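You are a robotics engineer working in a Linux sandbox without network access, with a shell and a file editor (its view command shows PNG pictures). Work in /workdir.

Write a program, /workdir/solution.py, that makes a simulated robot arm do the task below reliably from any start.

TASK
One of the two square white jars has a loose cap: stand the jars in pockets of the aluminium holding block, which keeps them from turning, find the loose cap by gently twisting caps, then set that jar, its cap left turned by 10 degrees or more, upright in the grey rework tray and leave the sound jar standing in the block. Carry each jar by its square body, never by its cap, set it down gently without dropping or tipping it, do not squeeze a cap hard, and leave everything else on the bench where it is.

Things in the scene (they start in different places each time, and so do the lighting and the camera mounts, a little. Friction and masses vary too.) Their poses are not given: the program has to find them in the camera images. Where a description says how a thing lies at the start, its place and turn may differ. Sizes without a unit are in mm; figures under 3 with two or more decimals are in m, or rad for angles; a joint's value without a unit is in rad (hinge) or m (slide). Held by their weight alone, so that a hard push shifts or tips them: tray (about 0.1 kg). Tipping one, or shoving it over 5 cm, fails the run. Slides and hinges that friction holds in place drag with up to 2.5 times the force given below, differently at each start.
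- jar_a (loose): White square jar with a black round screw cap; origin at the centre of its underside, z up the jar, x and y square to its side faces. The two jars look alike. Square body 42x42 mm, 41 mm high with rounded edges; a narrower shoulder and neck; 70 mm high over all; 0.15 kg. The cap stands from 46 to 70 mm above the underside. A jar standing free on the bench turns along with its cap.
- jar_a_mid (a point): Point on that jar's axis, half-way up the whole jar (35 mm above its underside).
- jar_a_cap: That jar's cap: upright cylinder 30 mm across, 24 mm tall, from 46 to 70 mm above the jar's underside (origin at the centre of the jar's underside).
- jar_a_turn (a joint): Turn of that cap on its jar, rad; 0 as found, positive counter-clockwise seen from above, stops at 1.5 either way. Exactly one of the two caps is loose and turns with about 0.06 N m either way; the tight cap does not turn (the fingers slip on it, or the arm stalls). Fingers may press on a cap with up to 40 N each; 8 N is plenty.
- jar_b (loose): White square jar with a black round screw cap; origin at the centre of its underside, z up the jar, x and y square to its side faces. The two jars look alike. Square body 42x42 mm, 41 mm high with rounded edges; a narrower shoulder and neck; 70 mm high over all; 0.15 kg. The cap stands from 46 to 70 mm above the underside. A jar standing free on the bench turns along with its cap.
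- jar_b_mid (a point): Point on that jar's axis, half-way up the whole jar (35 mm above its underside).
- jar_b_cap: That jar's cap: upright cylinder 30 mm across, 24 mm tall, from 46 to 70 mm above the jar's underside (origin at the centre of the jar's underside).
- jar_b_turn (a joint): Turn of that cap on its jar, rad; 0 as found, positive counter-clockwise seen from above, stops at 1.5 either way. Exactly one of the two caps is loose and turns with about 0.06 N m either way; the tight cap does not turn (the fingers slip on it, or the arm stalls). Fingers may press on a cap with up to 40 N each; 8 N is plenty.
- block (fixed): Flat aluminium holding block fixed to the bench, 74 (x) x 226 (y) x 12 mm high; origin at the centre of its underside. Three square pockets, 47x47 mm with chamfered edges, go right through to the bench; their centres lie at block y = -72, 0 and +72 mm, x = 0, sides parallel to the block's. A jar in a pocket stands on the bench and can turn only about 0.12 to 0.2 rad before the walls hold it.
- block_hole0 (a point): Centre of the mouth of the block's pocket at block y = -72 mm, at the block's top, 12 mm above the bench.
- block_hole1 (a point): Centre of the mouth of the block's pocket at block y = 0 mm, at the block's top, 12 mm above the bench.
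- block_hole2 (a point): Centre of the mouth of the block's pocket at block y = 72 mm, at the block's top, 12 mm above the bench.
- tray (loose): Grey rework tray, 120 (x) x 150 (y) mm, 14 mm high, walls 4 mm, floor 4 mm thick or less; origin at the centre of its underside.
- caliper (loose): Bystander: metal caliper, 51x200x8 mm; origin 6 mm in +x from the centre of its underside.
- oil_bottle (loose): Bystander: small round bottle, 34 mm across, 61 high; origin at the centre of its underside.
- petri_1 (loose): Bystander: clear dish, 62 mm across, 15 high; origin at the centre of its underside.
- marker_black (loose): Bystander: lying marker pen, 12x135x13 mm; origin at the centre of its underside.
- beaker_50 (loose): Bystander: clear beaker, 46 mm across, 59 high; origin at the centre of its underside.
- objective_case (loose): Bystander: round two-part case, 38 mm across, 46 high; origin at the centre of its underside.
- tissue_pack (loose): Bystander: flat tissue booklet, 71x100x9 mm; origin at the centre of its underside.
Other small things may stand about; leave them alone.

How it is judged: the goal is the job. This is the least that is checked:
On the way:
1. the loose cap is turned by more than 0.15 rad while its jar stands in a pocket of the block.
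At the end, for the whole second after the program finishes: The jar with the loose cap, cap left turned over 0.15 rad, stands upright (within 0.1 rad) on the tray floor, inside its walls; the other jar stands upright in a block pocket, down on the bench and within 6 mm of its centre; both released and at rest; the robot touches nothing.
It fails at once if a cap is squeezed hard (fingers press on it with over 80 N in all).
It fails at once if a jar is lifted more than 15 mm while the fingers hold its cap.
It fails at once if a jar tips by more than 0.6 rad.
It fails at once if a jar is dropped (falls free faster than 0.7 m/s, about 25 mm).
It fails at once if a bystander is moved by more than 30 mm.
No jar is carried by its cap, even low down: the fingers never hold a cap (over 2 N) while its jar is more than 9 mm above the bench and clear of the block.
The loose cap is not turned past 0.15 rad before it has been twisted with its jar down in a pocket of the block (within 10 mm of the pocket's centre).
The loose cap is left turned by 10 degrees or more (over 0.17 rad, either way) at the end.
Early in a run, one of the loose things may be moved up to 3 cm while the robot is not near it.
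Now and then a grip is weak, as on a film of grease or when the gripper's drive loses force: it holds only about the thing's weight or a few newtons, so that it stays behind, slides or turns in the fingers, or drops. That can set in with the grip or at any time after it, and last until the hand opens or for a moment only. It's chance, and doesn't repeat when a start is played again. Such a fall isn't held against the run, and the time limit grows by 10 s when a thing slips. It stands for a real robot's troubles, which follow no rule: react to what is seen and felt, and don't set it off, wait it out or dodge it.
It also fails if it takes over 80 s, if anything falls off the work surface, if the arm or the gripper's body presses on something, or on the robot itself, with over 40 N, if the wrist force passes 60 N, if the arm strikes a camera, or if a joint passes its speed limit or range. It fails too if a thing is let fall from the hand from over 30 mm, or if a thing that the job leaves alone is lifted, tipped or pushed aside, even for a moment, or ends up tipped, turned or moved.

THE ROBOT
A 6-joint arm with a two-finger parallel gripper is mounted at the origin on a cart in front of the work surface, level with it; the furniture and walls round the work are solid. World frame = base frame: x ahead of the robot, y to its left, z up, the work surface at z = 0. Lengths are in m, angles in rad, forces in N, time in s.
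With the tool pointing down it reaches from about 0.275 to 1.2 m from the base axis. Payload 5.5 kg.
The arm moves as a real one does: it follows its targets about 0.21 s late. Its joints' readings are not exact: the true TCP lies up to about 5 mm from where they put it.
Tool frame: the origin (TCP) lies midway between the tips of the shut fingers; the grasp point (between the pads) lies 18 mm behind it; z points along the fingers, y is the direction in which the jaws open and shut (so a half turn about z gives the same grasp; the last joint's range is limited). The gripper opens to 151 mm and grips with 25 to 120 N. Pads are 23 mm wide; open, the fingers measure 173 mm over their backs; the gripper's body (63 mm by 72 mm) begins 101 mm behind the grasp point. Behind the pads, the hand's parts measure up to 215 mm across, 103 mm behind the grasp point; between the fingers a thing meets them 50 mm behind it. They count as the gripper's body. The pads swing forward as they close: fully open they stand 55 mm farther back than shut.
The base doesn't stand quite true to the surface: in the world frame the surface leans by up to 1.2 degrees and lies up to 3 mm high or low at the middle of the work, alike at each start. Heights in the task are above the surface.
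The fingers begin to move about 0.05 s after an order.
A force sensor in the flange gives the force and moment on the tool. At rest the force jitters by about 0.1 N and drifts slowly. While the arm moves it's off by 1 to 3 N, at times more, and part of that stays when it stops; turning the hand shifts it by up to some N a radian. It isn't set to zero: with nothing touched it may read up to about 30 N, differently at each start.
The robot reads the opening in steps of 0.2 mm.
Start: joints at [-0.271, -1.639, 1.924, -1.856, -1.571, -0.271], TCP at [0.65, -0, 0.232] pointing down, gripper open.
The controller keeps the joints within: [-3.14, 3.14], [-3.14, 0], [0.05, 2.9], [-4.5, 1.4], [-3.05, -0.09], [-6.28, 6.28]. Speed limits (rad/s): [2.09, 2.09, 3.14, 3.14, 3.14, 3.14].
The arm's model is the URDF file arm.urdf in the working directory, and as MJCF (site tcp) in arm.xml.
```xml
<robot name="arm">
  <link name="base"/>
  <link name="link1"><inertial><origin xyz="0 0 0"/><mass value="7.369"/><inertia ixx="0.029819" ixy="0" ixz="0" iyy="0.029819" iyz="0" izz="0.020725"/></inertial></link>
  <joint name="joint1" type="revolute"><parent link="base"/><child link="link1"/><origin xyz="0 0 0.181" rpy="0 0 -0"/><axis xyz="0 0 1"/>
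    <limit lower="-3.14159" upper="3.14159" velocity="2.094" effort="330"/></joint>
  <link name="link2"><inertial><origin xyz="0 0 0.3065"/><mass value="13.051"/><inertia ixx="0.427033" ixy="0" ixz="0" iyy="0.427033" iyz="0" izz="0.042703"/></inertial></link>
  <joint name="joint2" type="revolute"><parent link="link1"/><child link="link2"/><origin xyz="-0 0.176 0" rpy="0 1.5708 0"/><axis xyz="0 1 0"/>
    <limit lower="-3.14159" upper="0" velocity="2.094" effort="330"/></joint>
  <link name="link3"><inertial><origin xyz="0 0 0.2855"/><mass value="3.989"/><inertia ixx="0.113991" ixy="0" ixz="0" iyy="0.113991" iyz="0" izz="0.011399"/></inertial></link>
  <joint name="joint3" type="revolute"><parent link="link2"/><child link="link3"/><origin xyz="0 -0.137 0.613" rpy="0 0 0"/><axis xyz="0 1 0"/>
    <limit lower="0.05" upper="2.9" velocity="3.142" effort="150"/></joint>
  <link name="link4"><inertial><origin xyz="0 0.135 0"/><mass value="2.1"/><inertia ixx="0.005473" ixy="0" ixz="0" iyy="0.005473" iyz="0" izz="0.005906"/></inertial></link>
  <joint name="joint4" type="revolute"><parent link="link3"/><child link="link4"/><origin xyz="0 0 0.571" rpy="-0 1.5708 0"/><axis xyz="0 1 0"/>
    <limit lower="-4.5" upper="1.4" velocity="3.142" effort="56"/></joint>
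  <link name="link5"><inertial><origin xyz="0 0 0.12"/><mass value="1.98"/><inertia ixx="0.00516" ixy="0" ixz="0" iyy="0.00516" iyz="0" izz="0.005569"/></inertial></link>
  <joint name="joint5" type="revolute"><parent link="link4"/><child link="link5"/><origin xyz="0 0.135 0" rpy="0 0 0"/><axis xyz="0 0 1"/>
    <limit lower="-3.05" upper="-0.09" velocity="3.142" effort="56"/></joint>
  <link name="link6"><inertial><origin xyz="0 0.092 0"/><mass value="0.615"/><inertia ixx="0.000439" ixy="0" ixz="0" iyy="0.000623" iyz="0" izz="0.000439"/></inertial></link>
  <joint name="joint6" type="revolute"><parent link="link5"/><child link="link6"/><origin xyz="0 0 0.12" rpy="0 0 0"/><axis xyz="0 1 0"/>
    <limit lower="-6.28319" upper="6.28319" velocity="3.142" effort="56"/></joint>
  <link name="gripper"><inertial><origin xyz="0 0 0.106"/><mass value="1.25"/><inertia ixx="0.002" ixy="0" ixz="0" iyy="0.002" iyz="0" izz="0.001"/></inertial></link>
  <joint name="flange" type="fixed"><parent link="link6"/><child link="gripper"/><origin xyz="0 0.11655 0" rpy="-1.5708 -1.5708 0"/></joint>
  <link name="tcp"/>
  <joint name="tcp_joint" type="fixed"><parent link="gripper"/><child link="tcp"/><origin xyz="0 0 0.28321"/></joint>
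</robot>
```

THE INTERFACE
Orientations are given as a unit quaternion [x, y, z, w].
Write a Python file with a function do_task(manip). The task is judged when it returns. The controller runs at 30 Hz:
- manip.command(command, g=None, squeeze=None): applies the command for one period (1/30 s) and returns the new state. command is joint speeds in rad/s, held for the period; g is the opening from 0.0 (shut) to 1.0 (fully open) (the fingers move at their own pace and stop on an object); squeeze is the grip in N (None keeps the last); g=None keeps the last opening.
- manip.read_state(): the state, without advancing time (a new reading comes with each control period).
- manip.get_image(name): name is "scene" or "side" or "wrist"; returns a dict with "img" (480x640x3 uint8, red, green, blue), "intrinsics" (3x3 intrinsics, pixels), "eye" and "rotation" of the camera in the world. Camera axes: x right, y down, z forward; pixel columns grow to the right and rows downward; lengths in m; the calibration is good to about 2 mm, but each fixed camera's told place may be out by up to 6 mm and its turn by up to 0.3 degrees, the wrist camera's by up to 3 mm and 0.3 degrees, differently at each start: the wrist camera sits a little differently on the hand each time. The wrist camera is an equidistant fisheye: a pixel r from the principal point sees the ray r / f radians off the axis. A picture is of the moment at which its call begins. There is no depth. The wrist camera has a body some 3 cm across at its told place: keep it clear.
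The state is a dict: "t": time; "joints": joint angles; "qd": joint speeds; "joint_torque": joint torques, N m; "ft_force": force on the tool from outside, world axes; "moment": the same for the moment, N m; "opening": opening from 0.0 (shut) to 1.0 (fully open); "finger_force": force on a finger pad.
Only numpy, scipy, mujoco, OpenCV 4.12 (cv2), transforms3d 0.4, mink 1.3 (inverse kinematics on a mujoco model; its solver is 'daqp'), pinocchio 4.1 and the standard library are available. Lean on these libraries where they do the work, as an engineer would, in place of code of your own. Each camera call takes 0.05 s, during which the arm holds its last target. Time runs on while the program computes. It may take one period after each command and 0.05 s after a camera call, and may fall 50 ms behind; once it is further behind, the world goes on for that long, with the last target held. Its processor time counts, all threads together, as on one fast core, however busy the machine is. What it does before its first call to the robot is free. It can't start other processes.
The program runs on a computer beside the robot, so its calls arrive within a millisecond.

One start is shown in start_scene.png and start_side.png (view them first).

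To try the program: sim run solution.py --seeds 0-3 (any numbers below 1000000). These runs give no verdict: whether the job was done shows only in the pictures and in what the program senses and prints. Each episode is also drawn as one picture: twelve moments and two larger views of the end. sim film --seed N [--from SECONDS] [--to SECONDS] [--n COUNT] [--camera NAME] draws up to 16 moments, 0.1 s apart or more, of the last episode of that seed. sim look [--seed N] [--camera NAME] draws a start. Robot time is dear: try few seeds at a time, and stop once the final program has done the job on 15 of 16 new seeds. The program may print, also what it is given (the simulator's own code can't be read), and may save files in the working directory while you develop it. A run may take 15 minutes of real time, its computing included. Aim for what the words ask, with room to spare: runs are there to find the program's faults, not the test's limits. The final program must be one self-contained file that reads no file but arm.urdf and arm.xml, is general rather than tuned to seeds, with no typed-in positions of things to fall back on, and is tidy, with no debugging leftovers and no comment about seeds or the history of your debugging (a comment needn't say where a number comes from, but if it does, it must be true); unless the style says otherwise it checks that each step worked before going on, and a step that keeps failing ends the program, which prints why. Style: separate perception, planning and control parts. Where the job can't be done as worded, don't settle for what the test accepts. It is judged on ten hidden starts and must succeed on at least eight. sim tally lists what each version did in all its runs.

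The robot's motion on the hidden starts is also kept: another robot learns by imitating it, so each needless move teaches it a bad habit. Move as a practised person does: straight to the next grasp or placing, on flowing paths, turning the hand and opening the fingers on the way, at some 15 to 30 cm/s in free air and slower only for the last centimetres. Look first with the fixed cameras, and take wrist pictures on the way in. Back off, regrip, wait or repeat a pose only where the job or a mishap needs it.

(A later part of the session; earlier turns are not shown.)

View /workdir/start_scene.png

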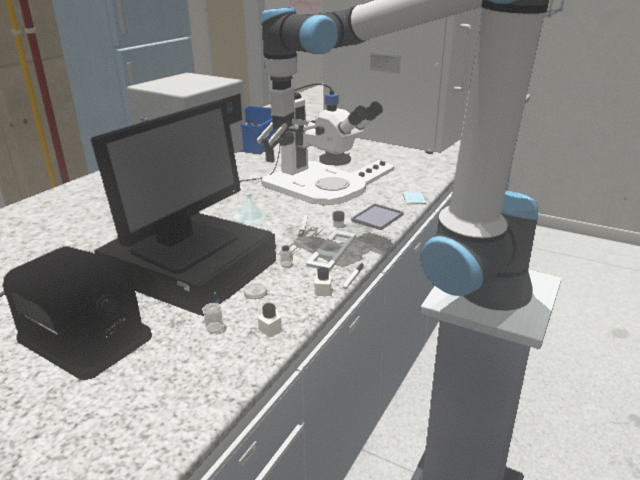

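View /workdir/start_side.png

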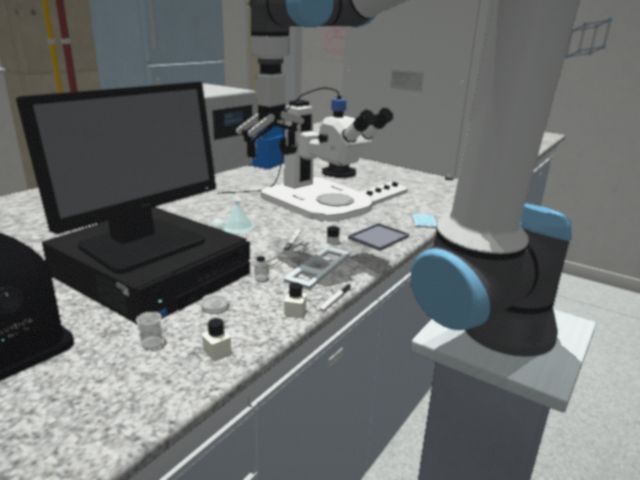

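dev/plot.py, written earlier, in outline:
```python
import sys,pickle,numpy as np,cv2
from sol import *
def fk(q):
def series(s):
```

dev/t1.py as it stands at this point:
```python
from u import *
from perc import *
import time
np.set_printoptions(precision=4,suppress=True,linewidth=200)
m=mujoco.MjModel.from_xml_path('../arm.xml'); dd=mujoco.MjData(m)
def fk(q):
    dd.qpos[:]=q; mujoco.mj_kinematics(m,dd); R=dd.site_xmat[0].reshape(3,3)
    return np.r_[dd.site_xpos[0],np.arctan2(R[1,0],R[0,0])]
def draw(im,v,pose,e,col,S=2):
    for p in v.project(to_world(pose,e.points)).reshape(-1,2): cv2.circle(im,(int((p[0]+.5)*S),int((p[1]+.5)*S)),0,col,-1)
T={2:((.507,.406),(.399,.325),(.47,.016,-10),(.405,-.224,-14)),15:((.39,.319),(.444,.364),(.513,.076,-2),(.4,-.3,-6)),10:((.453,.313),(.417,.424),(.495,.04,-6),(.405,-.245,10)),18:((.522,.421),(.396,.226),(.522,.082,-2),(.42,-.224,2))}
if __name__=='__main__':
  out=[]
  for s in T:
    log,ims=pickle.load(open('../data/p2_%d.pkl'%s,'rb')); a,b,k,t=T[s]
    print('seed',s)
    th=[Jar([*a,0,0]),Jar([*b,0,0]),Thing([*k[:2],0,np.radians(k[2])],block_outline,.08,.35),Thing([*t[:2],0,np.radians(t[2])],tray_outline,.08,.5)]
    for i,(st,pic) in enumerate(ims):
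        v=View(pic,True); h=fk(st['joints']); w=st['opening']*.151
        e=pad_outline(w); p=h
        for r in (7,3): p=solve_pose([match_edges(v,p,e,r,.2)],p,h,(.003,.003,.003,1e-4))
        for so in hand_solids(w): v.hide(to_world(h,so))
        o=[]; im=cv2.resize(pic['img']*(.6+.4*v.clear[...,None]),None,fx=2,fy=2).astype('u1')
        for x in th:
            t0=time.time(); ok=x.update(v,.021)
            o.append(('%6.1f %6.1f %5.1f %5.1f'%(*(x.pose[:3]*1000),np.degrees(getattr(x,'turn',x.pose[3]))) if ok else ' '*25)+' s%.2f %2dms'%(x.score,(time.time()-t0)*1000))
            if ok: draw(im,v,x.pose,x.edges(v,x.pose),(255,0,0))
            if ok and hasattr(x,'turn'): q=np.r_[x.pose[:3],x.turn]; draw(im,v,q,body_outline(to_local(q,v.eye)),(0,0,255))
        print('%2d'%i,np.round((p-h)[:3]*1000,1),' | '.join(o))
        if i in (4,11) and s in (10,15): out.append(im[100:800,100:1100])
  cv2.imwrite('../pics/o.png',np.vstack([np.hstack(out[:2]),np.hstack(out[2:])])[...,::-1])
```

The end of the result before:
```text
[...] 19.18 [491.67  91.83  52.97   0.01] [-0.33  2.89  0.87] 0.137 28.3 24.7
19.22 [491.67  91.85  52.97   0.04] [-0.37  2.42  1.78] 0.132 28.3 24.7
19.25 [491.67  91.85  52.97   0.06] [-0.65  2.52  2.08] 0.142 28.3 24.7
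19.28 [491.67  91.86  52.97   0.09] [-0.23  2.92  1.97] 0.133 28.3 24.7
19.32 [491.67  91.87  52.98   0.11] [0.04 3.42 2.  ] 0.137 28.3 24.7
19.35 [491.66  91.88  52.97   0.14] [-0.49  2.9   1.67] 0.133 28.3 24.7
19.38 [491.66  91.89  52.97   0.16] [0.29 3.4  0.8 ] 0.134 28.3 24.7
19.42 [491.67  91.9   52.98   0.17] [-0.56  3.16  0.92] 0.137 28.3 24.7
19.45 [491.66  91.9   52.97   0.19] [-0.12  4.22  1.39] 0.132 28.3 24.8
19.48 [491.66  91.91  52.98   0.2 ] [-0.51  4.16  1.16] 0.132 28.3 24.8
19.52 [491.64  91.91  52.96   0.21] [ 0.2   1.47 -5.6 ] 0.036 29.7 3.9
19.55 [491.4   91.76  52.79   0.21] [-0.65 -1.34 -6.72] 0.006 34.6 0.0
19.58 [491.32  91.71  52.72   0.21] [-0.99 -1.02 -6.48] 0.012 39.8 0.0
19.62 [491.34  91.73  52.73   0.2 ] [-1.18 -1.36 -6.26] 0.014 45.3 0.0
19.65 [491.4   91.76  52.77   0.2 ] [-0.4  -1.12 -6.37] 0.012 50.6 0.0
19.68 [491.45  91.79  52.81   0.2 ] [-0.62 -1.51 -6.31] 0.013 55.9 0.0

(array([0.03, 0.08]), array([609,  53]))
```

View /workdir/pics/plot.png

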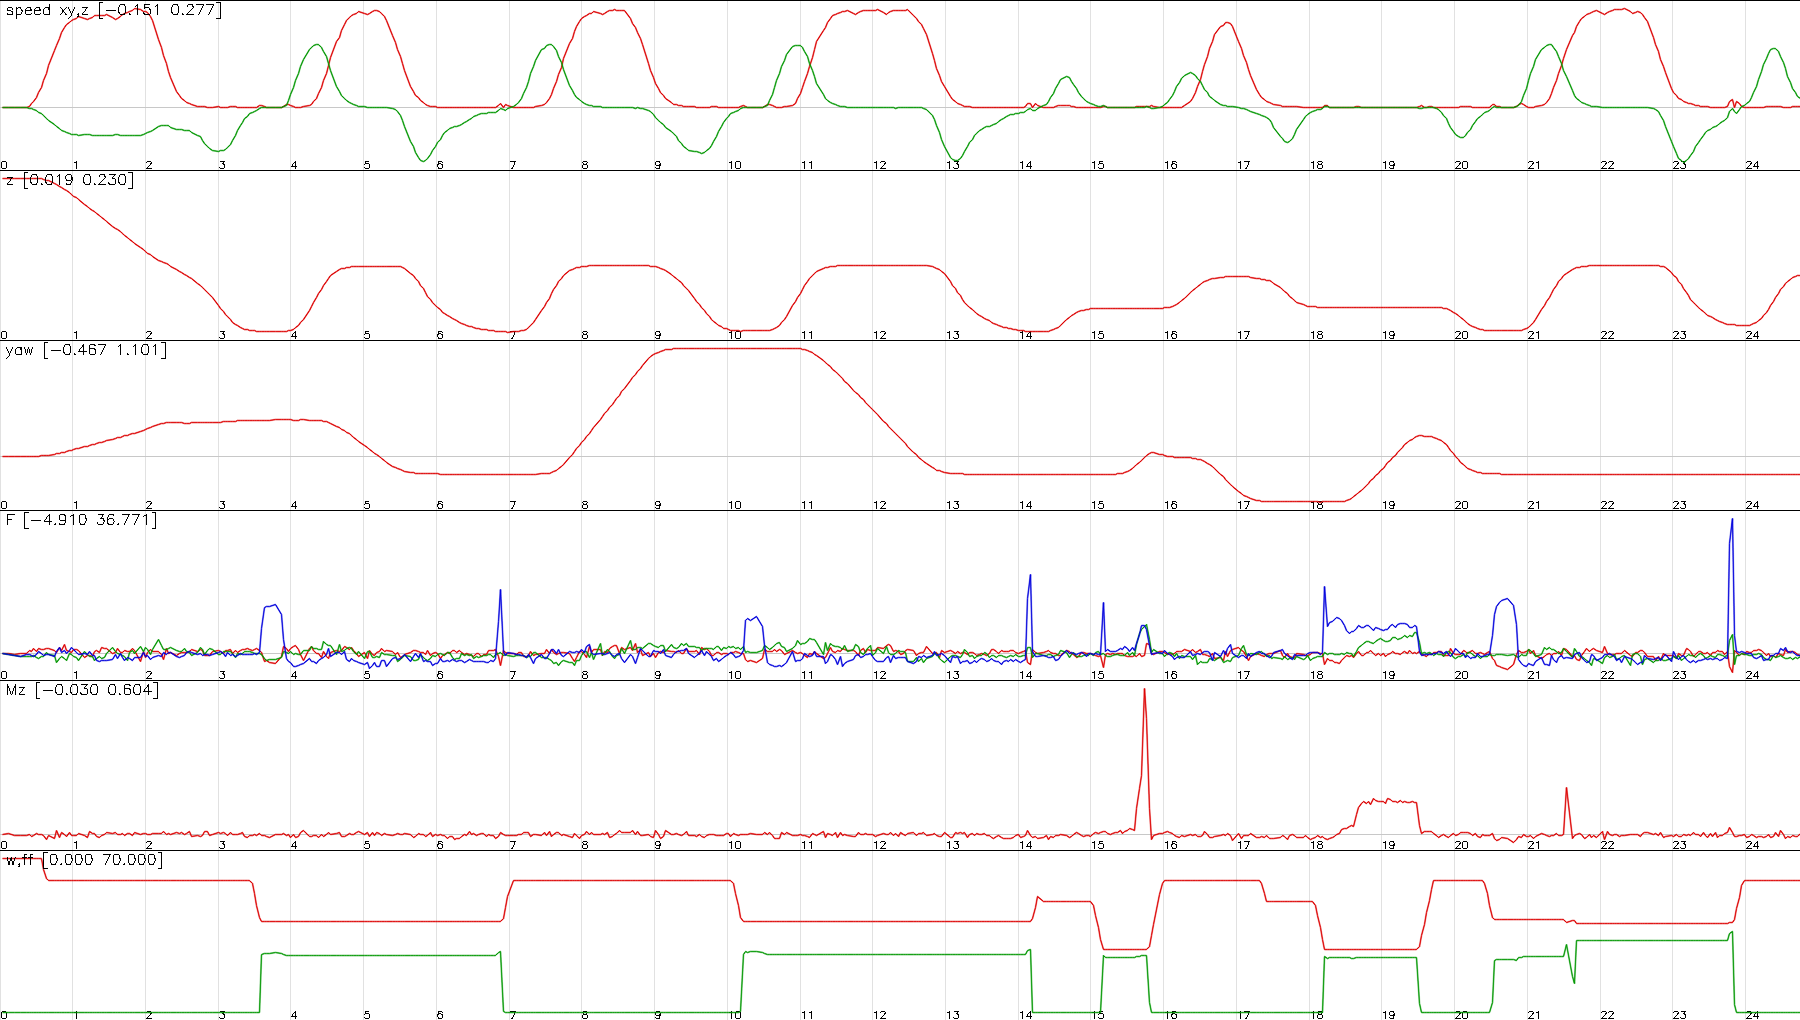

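```bash
cd /workdir/dev; python - <<'E'
from plot import *
np.set_printoptions(precision=2,suppress=True,linewidth=200)
d=series(2)
for a,b in ((20.3,21.9),):
  for i in np.where((d['t']>a)&(d['t']<b))[0]: print('%.2f'%d['t'][i],d['P'][i]*[1000,1000,1000,1],d['F'][i],'%.3f %.1f %.1f'%(d['M'][i],d['w'][i],d['ff'][i]))
ims=[(s['t'],p) for n,s,p in d['ims'] if n=='wrist' and (19.4<s['t']<22.5 or 14.1<s['t']<15 or 17.4<s['t']<18)]
T=[]
for t,p in ims[:15]:
    im=cv2.resize((255*(p['img'][170:350,260:440]/255.)**.7).astype('u1'),None,fx=2.2,fy=2.2,interpolation=cv2.INTER_CUBIC); cv2.putText(im,'%.2f'%t,(5,20),0,.7,(255,0,0),2); T.append(im)
while len(T)%5: T.append(T[0]*0)
cv2.imwrite('../pics/o.png',np.vstack([np.hstack(T[i:i+5]) for i in range(0,len(T),5)])[...,::-1])
E
```

View /workdir/pics/o.png

```text
20.32 [491.06  91.72  23.88  -0.16] [-0.32 -2.07 -6.02] -0.008 60.0 0.0
20.35 [491.04  91.72  22.95  -0.17] [-0.21 -2.75 -6.85] -0.011 60.0 0.0
20.38 [491.03  91.72  22.24  -0.17] [-0.38 -2.13 -6.96] -0.000 60.0 0.0
20.42 [491.04  91.72  21.71  -0.17] [-0.64 -2.35 -6.58] -0.001 58.5 0.0
20.45 [491.05  91.72  21.31  -0.18] [-0.27 -2.23 -6.42] -0.003 53.7 0.0
20.48 [491.06  91.71  21.01  -0.18] [ 0.12 -1.71 -6.46] -0.005 48.4 0.0
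20.52 [491.1   91.75  20.8   -0.18] [-1.91 -1.83 -1.26] 0.005 43.1 4.5
20.55 [491.55  91.64  21.02  -0.18] [-2.29 -2.02  4.41] -0.014 41.9 23.4
20.58 [491.66  91.62  20.99  -0.18] [-3.71 -1.8   6.65] -0.024 41.9 23.6
20.62 [491.73  91.61  20.98  -0.18] [-3.97 -1.67  7.64] -0.020 41.9 23.7
20.65 [491.79  91.6   20.97  -0.18] [-4.31 -1.67  8.33] -0.013 41.9 23.8
20.73 [491.89  91.58  20.96  -0.18] [-4.79 -1.89  8.85] -0.017 41.9 23.8
20.82 [491.91  91.58  20.99  -0.18] [-3.47 -1.62  6.83] -0.030 41.9 23.7
20.85 [491.89  91.58  21.04  -0.18] [-0.73 -2.14  1.73] -0.021 41.9 23.6
20.88 [491.73  91.6   21.2   -0.18] [ 0.37 -2.36 -7.75] -0.008 41.9 24.9
20.92 [491.29  91.66  21.49  -0.18] [-0.26 -1.73 -8.7 ] -0.010 41.9 25.0
20.95 [490.96  91.71  22.3   -0.18] [-0.31 -2.07 -9.42] 0.001 41.9 25.0
20.98 [490.8   91.71  23.76  -0.18] [ 0.21 -1.88 -9.55] -0.009 41.9 25.0
21.02 [490.73  91.73  25.9   -0.18] [ 0.65 -0.31 -8.82] -0.006 41.9 25.0
21.05 [490.71  91.74  28.71  -0.18] [-0.54 -0.57 -9.01] -0.001 41.9 25.0
21.08 [490.73  91.74  32.2   -0.18] [ 0.5  -1.47 -9.25] -0.013 41.9 25.0
21.12 [490.8   91.74  36.32  -0.18] [-0.89 -2.09 -8.33] -0.008 41.9 25.0
21.20 [491.07  91.57  49.32  -0.18] [-1.91 -1.7  -7.24] 0.006 41.9 25.0
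21.23 [491.28  91.39  54.77  -0.18] [-1.39  0.26 -9.16] 0.003 41.9 25.0
21.27 [491.25  91.02  60.37  -0.18] [-0.81 -0.29 -8.98] -0.005 41.9 25.0
21.30 [491.17  90.35  66.21  -0.18] [-0.32  0.21 -9.27] -0.008 41.9 25.0
21.33 [491.08  89.27  72.12  -0.18] [-1.03 -0.37 -6.58] -0.001 41.9 25.0
21.37 [490.9   87.7   77.88  -0.18] [-0.44 -0.34 -7.68] -0.003 41.9 25.0
21.40 [490.62  85.58  83.33  -0.18] [-0.55 -0.85 -8.51] 0.007 41.9 25.0
21.43 [490.19  82.81  88.32  -0.18] [ 0.15 -1.27 -7.2 ] -0.005 41.9 25.0
21.47 [489.63  79.36  92.75  -0.18] [-0.99 -1.13 -6.65] -0.002 41.9 25.0
21.50 [488.92  75.21  96.53  -0.18] [ 0.89  0.02 -7.43] 0.001 41.9 25.0
21.53 [488.07  70.34  99.66  -0.18] [ 0.51 -0.78 -7.28] 0.194 40.7 30.5
21.62 [485.28  54.6  104.92  -0.18] [-1.16 -2.59 -7.56] -0.013 41.5 16.2
21.65 [484.09  47.99 106.24  -0.18] [-1.09 -0.13 -6.42] -0.003 41.5 13.0
21.68 [482.77  40.86 107.21  -0.18] [-2.01 -0.93 -6.15] 0.001 40.5 32.7
21.72 [481.39  33.22 107.94  -0.18] [-2.22 -2.25 -5.94] 0.005 40.5 32.7
21.75 [479.98  25.2  108.49  -0.18] [-0.86 -2.3  -7.28] 0.002 40.5 32.7
21.78 [478.52  16.95 108.91  -0.18] [-0.04 -2.62 -8.14] -0.015 40.5 32.7
21.82 [477.03   8.52 109.21  -0.18] [ 0.97 -3.19 -8.52] -0.012 40.5 32.7
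21.85 [475.51  -0.03 109.44  -0.18] [ 0.07 -3.8  -8.33] 0.001 40.5 32.7
21.88 [473.98  -8.66 109.6   -0.18] [ 0.67 -4.58 -6.36] -0.010 40.5 32.7
```

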